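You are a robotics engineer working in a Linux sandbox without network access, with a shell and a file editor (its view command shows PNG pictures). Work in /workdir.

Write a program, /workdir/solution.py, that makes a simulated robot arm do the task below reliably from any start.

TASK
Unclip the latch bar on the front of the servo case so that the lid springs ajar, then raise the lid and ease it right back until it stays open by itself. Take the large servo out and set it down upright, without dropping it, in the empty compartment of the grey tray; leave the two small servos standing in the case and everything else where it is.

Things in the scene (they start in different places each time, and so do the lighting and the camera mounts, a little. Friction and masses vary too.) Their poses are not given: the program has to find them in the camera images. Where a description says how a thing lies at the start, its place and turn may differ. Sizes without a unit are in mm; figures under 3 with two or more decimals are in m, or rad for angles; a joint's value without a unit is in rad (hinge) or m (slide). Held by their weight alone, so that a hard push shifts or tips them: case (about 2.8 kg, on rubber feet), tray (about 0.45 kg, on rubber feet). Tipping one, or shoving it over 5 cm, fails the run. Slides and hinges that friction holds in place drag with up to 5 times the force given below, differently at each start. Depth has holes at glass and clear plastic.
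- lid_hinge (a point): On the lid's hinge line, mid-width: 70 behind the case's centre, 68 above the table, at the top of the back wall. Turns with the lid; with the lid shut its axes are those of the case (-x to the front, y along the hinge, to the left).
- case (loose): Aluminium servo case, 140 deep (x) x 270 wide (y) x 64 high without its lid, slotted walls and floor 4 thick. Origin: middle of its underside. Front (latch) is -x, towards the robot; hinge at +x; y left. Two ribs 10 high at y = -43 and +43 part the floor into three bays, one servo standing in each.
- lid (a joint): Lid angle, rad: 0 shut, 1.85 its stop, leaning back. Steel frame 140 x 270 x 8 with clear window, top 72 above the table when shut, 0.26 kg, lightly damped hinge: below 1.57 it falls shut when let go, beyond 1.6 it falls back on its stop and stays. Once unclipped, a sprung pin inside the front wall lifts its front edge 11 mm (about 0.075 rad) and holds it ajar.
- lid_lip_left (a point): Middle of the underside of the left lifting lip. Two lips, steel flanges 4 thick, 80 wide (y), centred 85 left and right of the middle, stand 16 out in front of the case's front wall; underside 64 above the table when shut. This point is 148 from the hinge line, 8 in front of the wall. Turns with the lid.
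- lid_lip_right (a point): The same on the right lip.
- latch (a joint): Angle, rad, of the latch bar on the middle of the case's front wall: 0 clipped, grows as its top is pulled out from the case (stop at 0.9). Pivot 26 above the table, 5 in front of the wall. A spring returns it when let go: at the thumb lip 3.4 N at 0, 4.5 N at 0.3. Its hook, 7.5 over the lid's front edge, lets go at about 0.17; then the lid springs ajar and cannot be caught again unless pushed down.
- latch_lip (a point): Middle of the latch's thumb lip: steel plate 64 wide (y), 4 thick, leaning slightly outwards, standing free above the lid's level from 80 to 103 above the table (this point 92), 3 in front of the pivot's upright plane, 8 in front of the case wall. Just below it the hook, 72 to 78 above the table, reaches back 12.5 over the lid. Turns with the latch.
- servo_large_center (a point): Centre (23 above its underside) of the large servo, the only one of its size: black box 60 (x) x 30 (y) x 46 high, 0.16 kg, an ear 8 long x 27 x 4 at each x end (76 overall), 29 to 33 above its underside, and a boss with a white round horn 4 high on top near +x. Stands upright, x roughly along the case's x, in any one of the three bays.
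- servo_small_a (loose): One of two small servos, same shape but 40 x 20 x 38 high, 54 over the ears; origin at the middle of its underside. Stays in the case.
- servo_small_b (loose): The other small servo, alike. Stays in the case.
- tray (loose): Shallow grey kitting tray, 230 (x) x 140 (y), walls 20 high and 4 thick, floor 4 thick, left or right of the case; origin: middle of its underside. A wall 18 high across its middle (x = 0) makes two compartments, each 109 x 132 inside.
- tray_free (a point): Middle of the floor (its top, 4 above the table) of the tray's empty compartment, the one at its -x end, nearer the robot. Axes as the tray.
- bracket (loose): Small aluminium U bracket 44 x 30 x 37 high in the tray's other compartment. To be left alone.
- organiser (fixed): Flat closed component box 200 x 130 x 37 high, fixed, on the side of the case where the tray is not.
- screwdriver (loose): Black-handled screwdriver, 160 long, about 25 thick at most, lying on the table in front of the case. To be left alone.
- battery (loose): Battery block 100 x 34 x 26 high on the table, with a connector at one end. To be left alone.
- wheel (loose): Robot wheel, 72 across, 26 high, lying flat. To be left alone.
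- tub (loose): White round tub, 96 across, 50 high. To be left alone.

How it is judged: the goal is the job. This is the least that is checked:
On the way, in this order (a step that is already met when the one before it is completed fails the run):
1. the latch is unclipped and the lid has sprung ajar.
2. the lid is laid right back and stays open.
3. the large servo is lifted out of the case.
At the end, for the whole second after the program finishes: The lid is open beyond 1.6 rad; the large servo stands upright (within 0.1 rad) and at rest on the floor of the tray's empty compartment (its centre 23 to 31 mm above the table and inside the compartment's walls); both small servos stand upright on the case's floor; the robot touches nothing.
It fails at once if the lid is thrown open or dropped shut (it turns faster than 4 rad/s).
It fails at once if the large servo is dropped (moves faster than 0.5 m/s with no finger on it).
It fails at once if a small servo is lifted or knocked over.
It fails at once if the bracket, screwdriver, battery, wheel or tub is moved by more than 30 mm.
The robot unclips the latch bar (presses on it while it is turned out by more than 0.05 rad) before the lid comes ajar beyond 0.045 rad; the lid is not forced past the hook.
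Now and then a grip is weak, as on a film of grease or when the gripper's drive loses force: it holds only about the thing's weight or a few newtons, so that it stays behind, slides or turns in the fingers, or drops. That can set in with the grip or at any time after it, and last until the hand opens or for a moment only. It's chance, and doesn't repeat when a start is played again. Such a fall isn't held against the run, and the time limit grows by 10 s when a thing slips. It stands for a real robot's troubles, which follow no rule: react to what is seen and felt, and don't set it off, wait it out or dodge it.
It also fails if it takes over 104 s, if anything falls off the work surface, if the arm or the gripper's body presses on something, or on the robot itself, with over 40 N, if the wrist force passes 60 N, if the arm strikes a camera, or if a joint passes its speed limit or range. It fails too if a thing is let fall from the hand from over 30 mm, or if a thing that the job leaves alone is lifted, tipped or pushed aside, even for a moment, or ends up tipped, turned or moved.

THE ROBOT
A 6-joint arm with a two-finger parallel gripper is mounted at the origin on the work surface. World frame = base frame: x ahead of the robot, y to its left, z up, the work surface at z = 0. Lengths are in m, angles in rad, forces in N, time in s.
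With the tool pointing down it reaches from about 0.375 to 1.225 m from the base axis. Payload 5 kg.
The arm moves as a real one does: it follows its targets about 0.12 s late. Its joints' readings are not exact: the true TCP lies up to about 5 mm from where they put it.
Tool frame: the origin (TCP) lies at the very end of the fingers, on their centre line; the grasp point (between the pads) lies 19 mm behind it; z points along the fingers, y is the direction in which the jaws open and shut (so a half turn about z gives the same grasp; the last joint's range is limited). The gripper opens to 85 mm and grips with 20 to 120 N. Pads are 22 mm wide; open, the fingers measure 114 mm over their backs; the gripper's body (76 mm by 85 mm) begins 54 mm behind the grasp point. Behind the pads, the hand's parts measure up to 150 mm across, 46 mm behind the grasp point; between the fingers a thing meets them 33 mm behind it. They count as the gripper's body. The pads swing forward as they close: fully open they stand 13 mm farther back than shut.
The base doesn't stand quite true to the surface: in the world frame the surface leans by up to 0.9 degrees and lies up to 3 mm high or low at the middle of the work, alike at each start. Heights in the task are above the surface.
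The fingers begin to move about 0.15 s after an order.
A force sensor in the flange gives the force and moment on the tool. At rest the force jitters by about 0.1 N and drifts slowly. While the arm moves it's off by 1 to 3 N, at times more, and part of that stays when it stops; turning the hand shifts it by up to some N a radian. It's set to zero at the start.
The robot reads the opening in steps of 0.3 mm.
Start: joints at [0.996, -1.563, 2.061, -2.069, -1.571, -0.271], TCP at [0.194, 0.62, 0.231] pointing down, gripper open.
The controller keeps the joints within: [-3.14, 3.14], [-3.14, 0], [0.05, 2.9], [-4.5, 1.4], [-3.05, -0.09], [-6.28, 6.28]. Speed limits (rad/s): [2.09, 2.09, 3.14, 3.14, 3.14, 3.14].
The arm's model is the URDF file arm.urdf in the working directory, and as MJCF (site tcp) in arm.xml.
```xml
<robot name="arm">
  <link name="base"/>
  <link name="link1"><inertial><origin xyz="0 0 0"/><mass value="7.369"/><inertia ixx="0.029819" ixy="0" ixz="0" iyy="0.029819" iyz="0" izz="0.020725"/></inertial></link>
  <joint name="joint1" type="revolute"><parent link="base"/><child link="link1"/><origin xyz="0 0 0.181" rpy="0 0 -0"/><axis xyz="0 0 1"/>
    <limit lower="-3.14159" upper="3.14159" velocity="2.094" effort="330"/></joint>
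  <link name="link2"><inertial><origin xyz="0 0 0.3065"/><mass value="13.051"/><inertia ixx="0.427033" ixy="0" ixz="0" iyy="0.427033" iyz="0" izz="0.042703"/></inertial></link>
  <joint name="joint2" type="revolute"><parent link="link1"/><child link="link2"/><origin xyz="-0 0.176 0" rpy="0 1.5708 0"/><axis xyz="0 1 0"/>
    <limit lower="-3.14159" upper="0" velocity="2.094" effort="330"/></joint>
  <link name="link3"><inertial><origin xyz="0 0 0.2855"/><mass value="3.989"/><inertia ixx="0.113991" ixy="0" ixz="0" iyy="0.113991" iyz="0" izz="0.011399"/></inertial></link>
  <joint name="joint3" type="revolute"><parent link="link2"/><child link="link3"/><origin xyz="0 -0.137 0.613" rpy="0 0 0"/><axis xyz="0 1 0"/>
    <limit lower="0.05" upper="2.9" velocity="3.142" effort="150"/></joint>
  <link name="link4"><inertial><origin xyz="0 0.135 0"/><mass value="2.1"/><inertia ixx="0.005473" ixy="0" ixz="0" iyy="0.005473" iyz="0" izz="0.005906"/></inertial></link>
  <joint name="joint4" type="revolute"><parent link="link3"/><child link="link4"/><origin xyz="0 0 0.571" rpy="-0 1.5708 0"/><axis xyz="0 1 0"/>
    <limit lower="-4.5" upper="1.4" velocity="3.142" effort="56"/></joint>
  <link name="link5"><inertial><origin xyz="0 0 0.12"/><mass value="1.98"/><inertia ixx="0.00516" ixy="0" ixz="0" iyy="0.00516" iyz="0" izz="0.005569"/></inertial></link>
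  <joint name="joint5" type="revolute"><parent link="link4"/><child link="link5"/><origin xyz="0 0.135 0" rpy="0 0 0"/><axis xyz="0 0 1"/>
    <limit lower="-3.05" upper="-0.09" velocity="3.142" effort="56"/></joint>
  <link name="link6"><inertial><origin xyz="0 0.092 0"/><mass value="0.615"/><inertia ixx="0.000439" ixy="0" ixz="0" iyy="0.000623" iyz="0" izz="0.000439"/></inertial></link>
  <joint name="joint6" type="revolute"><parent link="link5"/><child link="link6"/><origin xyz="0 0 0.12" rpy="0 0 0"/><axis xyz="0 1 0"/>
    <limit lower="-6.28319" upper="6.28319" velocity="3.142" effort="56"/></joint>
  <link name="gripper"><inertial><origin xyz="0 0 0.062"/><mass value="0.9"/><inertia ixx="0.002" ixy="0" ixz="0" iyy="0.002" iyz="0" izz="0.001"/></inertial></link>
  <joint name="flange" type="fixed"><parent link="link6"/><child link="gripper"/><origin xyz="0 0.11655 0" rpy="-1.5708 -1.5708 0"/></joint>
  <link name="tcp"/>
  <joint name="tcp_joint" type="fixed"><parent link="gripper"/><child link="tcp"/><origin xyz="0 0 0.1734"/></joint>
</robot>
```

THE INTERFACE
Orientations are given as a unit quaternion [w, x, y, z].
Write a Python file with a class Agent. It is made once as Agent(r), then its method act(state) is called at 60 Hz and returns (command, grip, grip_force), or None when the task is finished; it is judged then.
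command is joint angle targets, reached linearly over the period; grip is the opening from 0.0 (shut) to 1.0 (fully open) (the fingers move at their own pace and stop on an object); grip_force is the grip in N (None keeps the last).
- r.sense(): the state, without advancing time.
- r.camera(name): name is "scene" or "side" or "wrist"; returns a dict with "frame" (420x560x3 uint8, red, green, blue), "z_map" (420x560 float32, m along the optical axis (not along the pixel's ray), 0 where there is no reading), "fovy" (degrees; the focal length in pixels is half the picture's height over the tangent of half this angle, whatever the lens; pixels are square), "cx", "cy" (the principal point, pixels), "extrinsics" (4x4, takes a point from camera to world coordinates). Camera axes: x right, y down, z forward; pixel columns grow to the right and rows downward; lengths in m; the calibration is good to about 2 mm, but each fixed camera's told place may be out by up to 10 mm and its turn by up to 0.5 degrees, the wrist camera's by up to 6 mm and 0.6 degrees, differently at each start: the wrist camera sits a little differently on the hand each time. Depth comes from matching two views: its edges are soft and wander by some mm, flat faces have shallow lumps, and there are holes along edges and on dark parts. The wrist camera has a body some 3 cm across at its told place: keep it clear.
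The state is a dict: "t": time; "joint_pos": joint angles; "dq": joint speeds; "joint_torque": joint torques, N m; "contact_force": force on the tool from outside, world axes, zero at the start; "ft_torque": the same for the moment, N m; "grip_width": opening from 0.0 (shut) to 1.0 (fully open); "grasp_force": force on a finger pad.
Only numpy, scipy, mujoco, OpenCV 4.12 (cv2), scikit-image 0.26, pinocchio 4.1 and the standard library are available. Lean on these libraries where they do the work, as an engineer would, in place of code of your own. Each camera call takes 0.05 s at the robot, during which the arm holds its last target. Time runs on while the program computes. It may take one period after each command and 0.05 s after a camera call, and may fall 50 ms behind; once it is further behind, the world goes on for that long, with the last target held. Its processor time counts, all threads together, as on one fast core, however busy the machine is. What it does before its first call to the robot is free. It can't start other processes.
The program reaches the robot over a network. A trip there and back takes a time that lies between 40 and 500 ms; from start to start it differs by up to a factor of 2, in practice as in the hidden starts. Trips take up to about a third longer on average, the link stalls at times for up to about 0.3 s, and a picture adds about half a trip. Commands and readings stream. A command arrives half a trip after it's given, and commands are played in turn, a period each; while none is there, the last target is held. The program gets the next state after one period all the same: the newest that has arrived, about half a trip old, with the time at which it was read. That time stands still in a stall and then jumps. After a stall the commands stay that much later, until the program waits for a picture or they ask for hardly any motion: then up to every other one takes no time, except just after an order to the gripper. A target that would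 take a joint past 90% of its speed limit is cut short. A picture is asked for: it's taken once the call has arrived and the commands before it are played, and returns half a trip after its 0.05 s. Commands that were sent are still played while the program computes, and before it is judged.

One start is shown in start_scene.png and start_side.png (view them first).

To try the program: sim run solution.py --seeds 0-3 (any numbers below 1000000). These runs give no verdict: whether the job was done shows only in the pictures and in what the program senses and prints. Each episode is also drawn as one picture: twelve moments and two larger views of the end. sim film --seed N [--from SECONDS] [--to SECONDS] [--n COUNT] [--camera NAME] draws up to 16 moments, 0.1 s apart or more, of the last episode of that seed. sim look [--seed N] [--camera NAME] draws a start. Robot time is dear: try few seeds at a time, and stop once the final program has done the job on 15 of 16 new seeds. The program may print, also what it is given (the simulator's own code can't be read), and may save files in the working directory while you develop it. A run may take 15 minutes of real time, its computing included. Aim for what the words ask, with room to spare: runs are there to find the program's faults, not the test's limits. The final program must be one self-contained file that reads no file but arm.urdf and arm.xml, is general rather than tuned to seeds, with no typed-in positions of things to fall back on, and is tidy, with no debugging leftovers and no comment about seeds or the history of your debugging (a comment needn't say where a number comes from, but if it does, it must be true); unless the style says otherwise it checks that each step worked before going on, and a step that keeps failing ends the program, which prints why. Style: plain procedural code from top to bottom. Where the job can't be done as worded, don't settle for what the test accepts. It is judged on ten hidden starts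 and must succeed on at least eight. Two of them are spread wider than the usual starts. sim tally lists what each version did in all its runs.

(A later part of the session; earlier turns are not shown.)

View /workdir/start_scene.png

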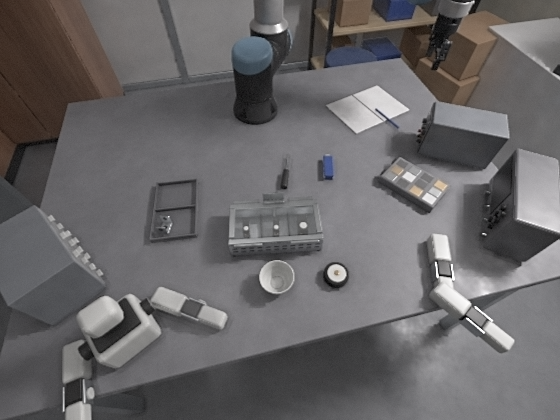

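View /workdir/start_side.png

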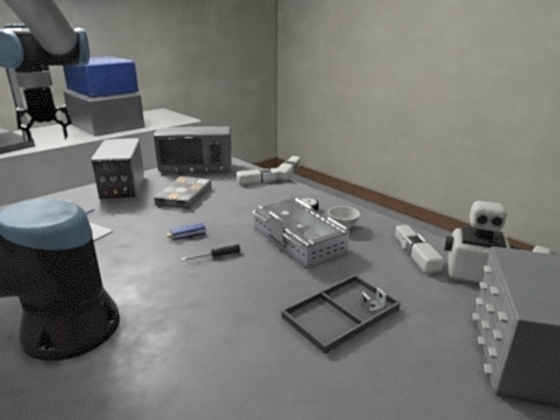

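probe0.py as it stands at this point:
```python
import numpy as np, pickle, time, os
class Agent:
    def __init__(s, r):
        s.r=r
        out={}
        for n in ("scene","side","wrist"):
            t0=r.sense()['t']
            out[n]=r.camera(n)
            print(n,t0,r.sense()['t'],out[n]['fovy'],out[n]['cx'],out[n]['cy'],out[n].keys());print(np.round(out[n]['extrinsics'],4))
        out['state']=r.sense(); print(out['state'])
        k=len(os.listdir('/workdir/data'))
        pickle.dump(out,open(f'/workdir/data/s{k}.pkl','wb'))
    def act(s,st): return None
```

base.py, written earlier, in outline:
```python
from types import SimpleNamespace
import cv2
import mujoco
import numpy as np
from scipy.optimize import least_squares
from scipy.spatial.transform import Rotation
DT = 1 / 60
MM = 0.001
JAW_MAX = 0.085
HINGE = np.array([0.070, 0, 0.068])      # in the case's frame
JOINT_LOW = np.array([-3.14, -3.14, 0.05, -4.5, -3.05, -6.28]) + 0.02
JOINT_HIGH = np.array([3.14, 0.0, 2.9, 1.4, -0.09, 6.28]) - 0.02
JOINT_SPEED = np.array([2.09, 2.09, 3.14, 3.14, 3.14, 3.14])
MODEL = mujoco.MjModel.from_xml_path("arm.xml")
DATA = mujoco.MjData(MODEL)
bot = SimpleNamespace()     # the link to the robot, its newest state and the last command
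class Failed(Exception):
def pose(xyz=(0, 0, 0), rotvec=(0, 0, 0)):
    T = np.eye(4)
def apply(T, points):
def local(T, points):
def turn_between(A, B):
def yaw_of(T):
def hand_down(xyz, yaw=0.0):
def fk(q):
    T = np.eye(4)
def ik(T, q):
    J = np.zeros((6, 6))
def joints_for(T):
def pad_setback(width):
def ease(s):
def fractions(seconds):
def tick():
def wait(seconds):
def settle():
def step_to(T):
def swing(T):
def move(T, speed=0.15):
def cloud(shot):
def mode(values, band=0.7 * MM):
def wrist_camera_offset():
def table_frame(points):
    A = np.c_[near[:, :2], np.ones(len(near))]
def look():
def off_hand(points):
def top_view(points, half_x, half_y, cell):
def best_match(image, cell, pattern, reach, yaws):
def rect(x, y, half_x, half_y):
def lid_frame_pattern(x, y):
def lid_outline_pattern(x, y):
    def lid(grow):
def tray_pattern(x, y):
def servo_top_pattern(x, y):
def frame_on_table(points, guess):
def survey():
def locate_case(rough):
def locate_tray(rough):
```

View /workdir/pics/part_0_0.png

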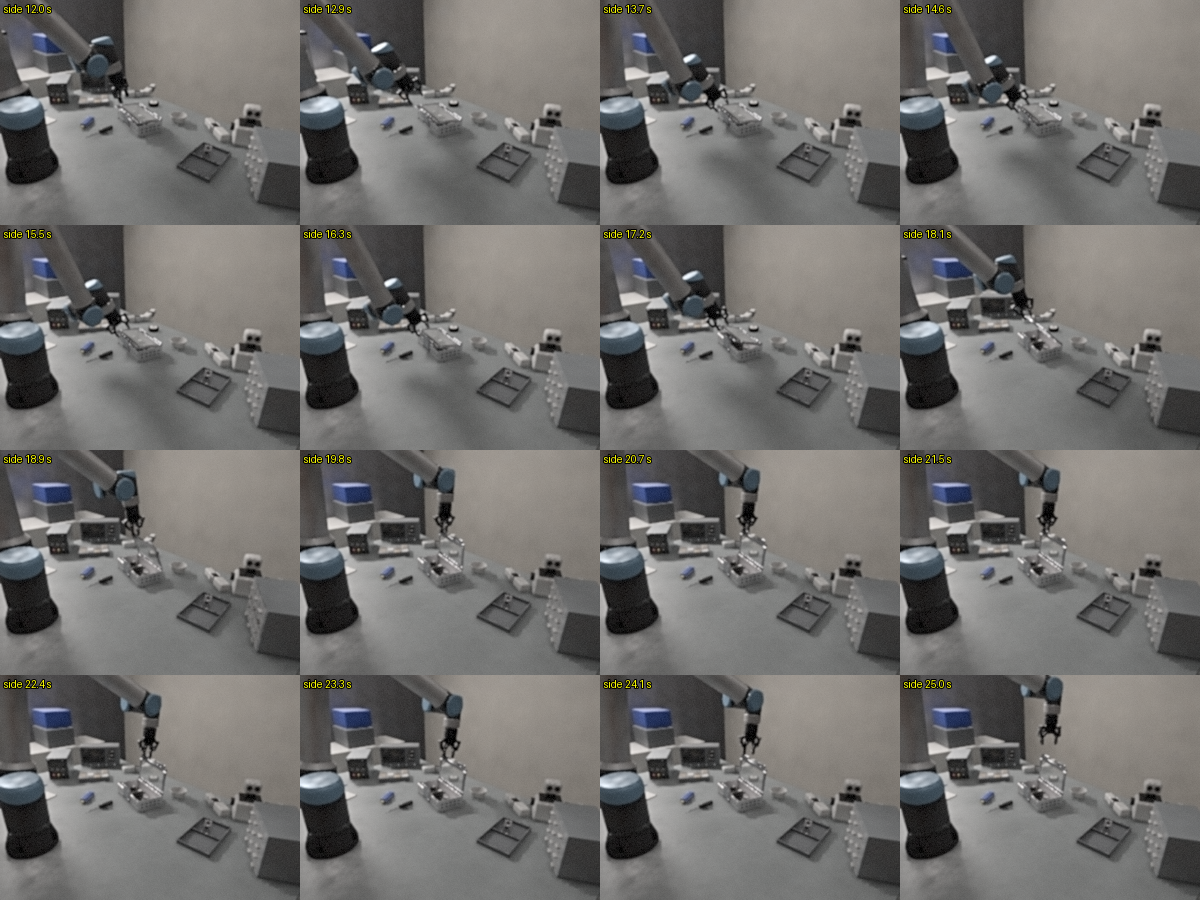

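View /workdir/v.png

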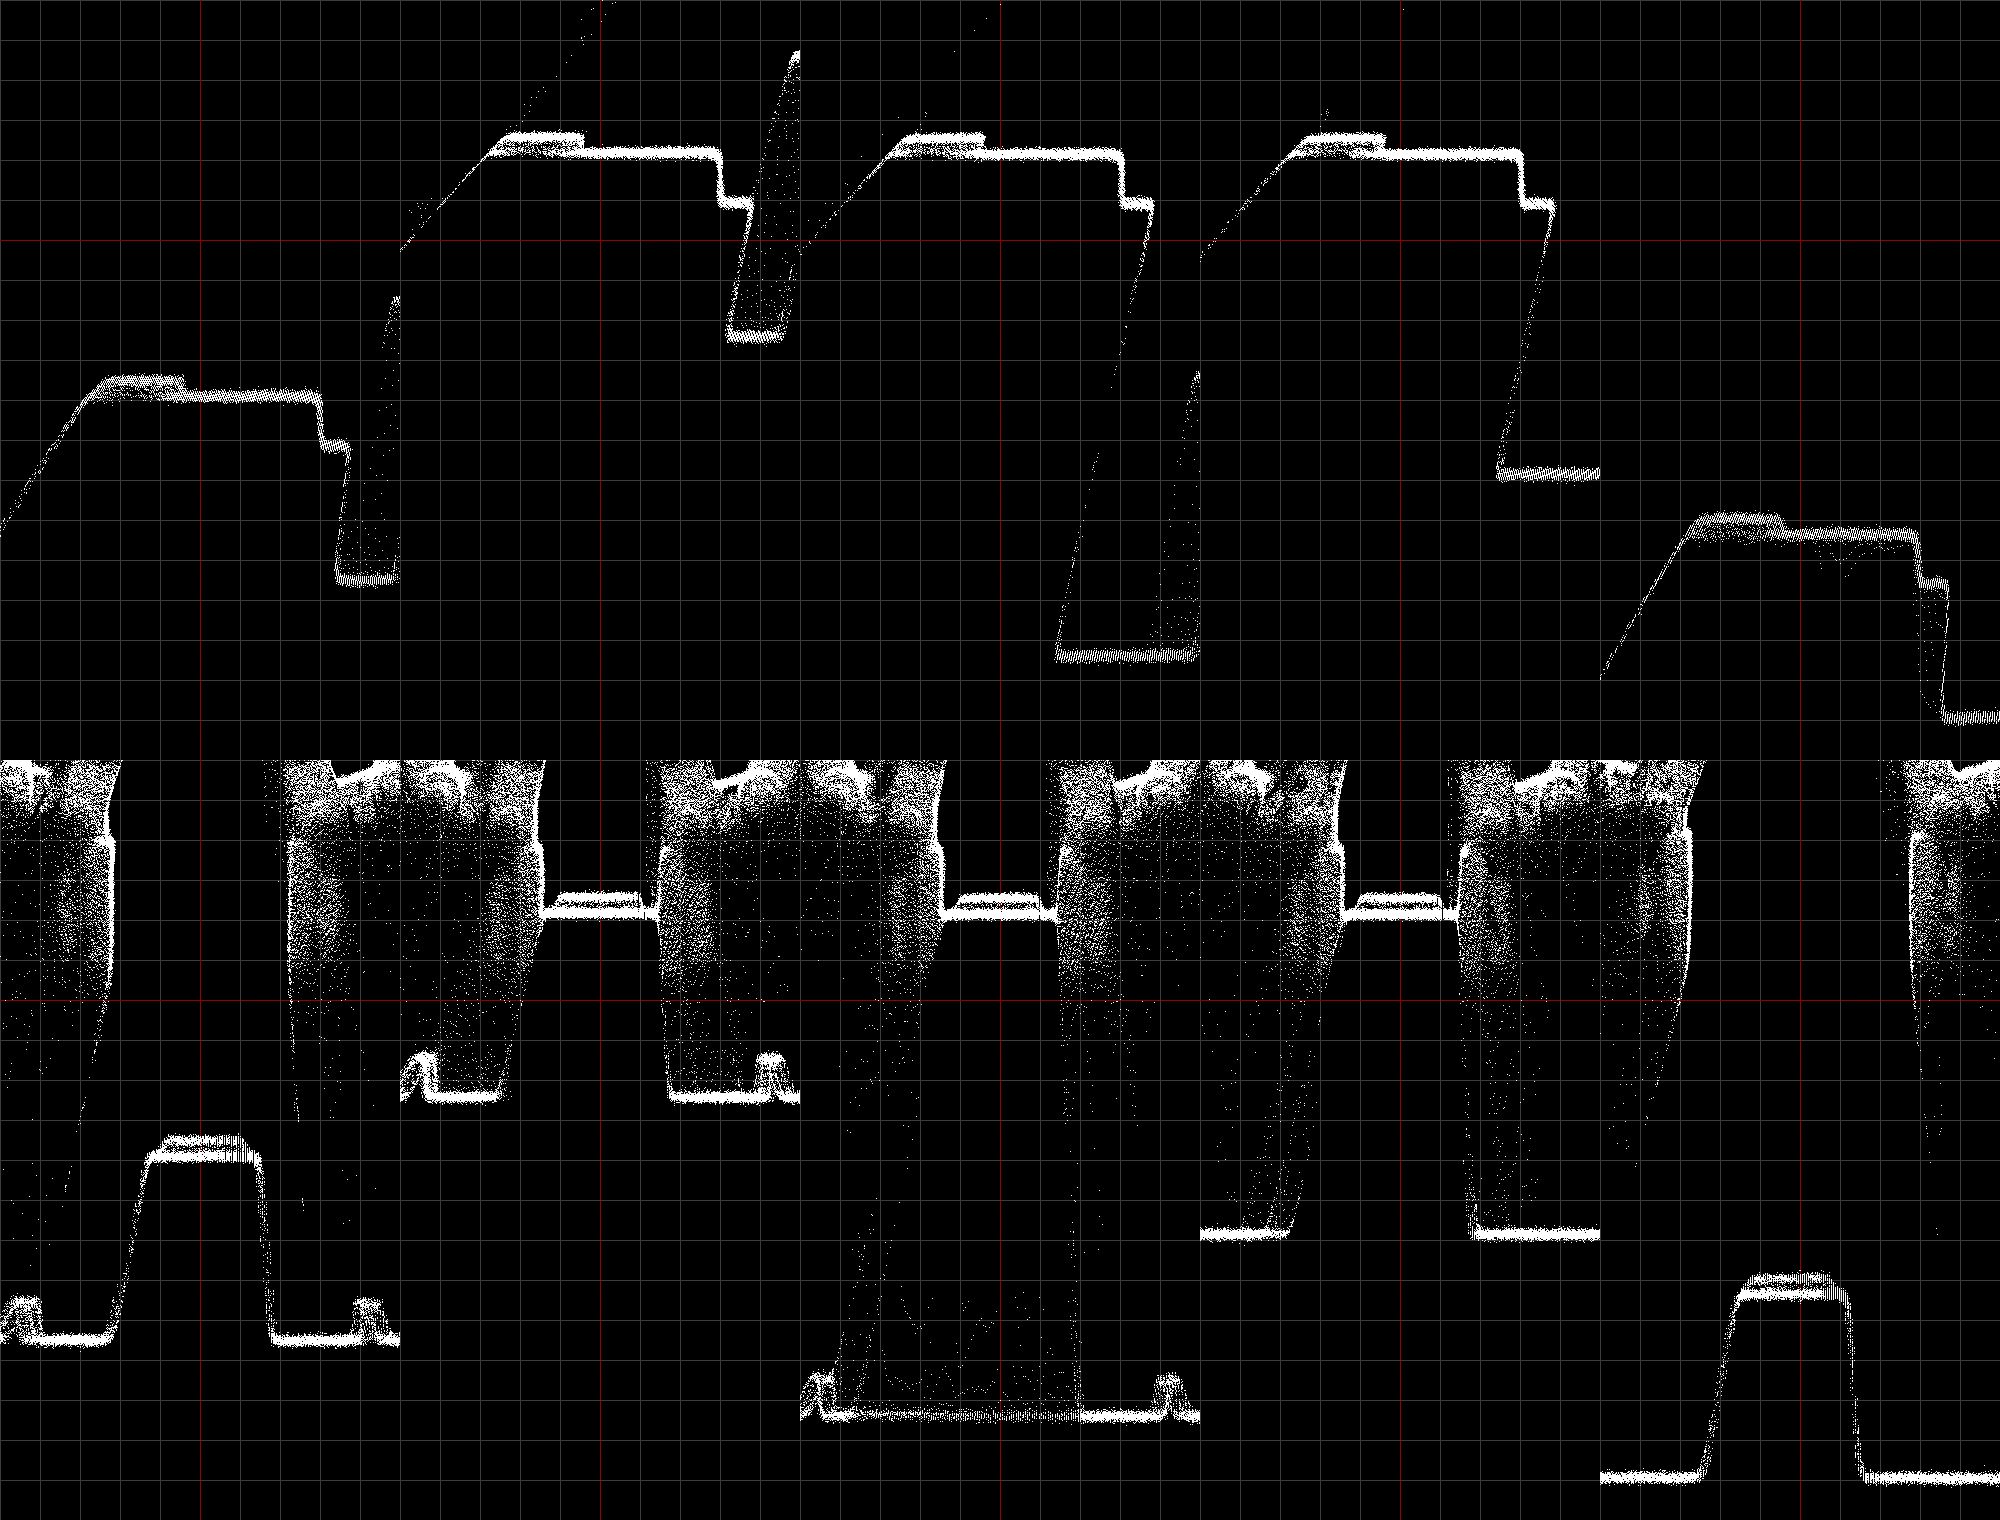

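```bash
cd /workdir; mkdir -p lay; cat > probe0.py <<'E'
import numpy as np, pickle
class Agent:
    def __init__(s, r):
        out={n:r.camera(n) for n in ("scene","wrist")}; out['state']=r.sense()
        pickle.dump(out,open('/workdir/lay/%d.pkl'%(int(out['scene']['z_map'].sum()*10)%100000),'wb'))
    def act(s,st): return None
E
sim run probe0.py --seeds 4-19 | tail -1; python - <<'E'
from base import *
import pickle,glob
ims=[]
for f in sorted(glob.glob('lay/*.pkl')):
    d=pickle.load(open(f,'rb'))
    bot.link=SimpleNamespace(camera=lambda n:d[n]);bot.q=d['state']['joint_pos']
    print((wrist_camera_offset()*1000).round(1),end=' ');c,tr=survey()
    im=d['scene']['frame'][...,::-1].copy();s=d['scene'];fo=210/np.tan(np.radians(s['fovy'])/2)
    for T,a,b,z in((c,.07,.135,.072),(tr,.115,.07,.02)):
        p=local(s['extrinsics'],apply(T,[(a,b,z),(-a,b,z),(-a,-b,z),(a,-b,z)]))
        cv2.polylines(im,[np.int32(p[:,:2]/p[:,2:]*fo+(s['cx'],s['cy']))],True,(0,0,255))
    ims.append(im[80:340,50:530])
cv2.imwrite('v.png',np.vstack([np.hstack(ims[i:i+4]) for i in range(0,16,4)]))
E
```

View /workdir/v.png

```text
16 run
[-0.   2.3 -3.9] survey 0.9307152 0.5902333 [ 0.58797399 -0.00600221] -0.16000000000000036 [ 0.51598173 -0.25200155] -0.3200000000000003
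[-3.8 -4.2  2.3] survey 0.9456899 0.57717496 [0.56396979 0.02998562] -0.16000000000000036 [ 0.59397872 -0.27001013] 0.23999999999999935
[ 0.8 -5.9 -4.5] survey 0.92697936 0.56135327 [ 0.54001676 -0.01198563] -0.2400000000000003 [0.42600498 0.41400427] -0.0800000000000004
[-4.8  1.   1.7] survey 0.949353 0.55020654 [ 0.62999056 -0.11400081] -0.2400000000000003 [0.40799265 0.43199937] -0.2400000000000003
[-0.2  1.8 -2.3] survey 0.9248984 0.6531461 [0.53398673 0.03598911] 0.15999999999999945 [0.55196797 0.41997371] 0.23999999999999935
[-3.7  0.2 -4.5] survey 0.91797465 0.57549816 [5.70079200e-01 4.16934414e-05] -0.2400000000000003 [0.5280655  0.43203448] -4.440892098500626e-16
[ 0.1  1.3 -5.4] survey 0.9566579 0.56142694 [ 0.59994419 -0.0420154 ] -0.0800000000000004 [0.52194142 0.38398383] -0.0800000000000004
[4.  0.9 2.1] survey 0.92749625 0.54787016 [0.51599926 0.12000006] -0.0800000000000004 [0.53999928 0.41400006] -0.3200000000000003
[ 0.1 -2.2 -2.4] survey 0.9434422 0.6317997 [0.60598797 0.08998371] -0.16000000000000036 [ 0.50399163 -0.30001133] 0.15999999999999945
[-2.7  0.9 -1.8] survey 0.9099237 0.58770007 [ 0.55199407 -0.11400602] 0.15999999999999945 [0.59397121 0.31197074] 0.15999999999999945
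[-1.1 -2.8 -2.1] survey 0.9451432 0.61018634 [0.61804193 0.11398935] 0.15999999999999945 [0.5760513  0.40798697] -0.0800000000000004
[-3.2 -1.7 -3.6] survey 0.9058558 0.570956 [0.56406601 0.03605949] -0.0800000000000004 [ 0.4260848  -0.43192358] 0.23999999999999935
[ 2.  -0.8 -5. ] survey 0.92479223 0.620535 [ 0.54604677 -0.00600594] -0.16000000000000036 [ 0.59403798 -0.33600483] -0.2400000000000003
[ 1.3 -0.4  3.2] survey 0.92178684 0.61358875 [0.62996505 0.07797153] -0.2400000000000003 [ 0.51596914 -0.37202514] -0.16000000000000036
[ 3.6 -1.6 -4.6] survey 0.93253255 0.57319117 [ 0.58798499 -0.03600264] -0.0800000000000004 [0.44999037 0.2519983 ] 0.07999999999999964
[-1.7 -3.7 -0.6] survey 0.9082628 0.5872743 [ 0.59398531 -0.01801269] -0.2400000000000003 [0.53998413 0.28798629] -4.440892098500626e-16
```

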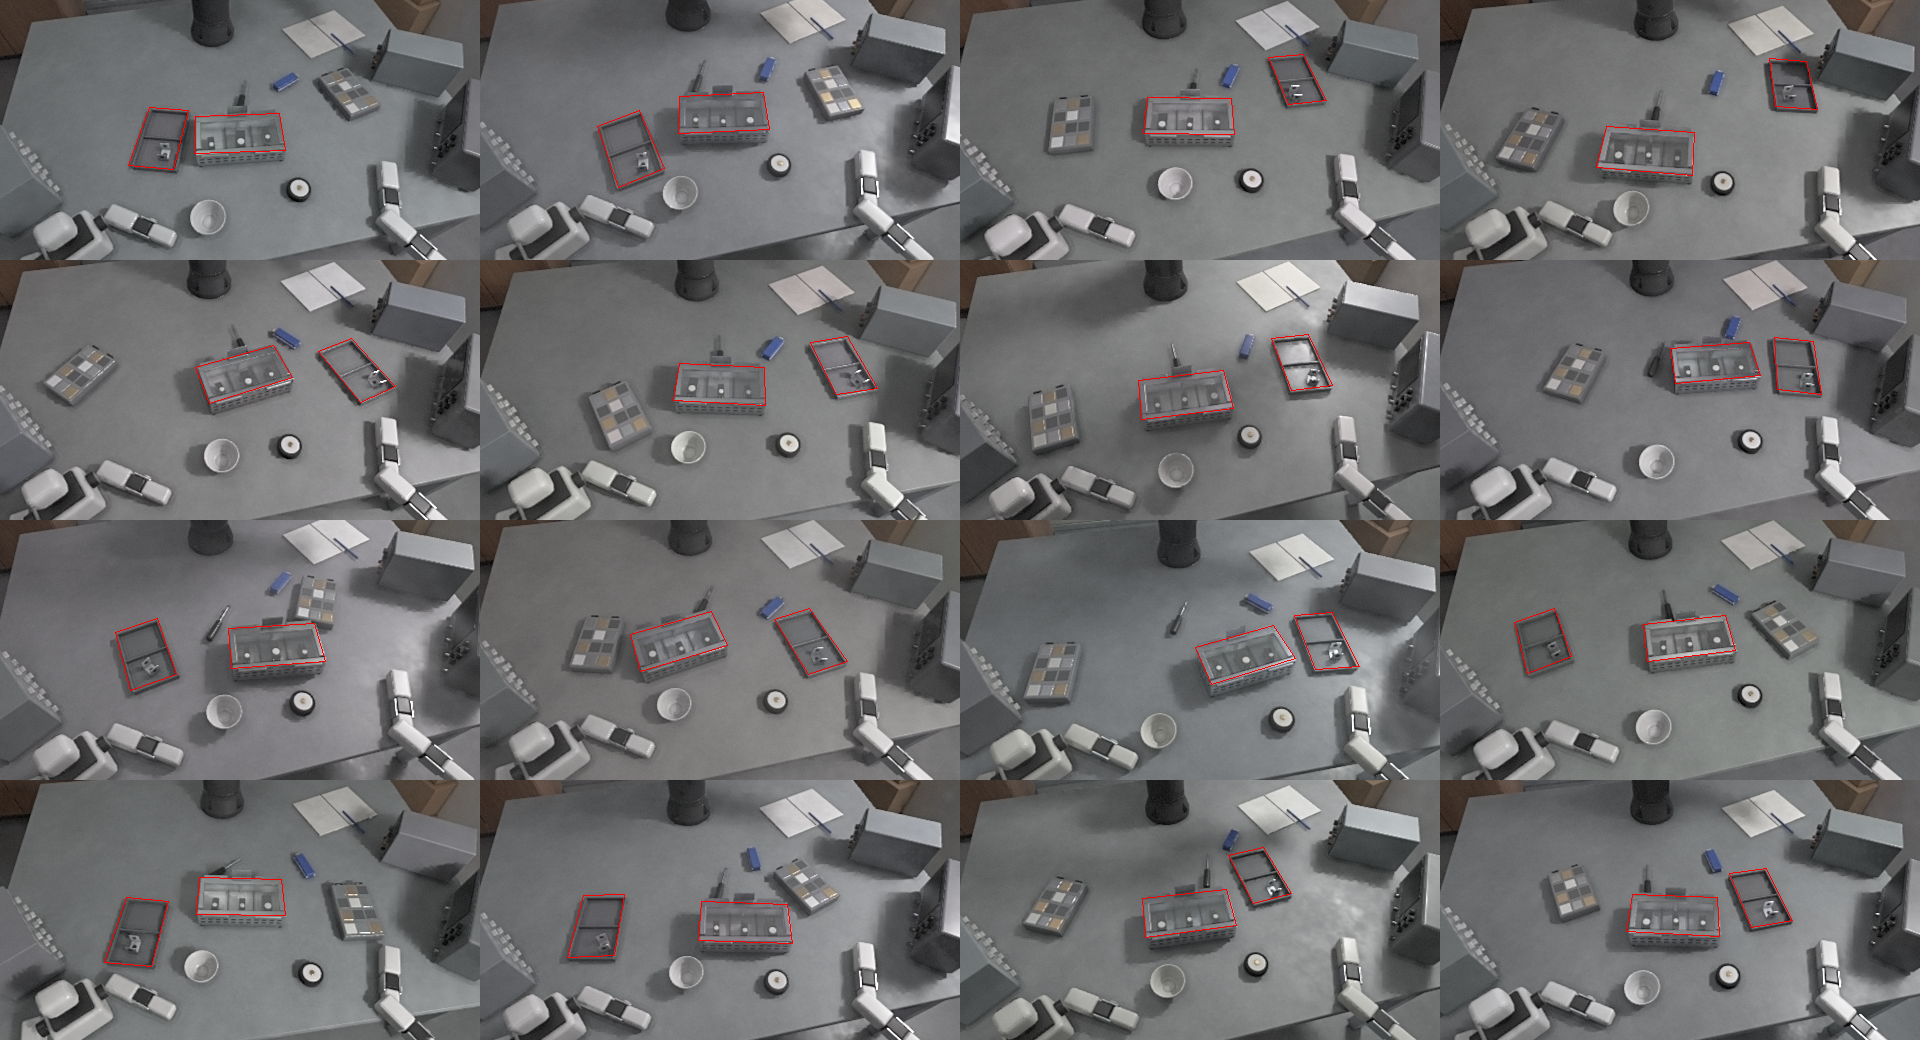

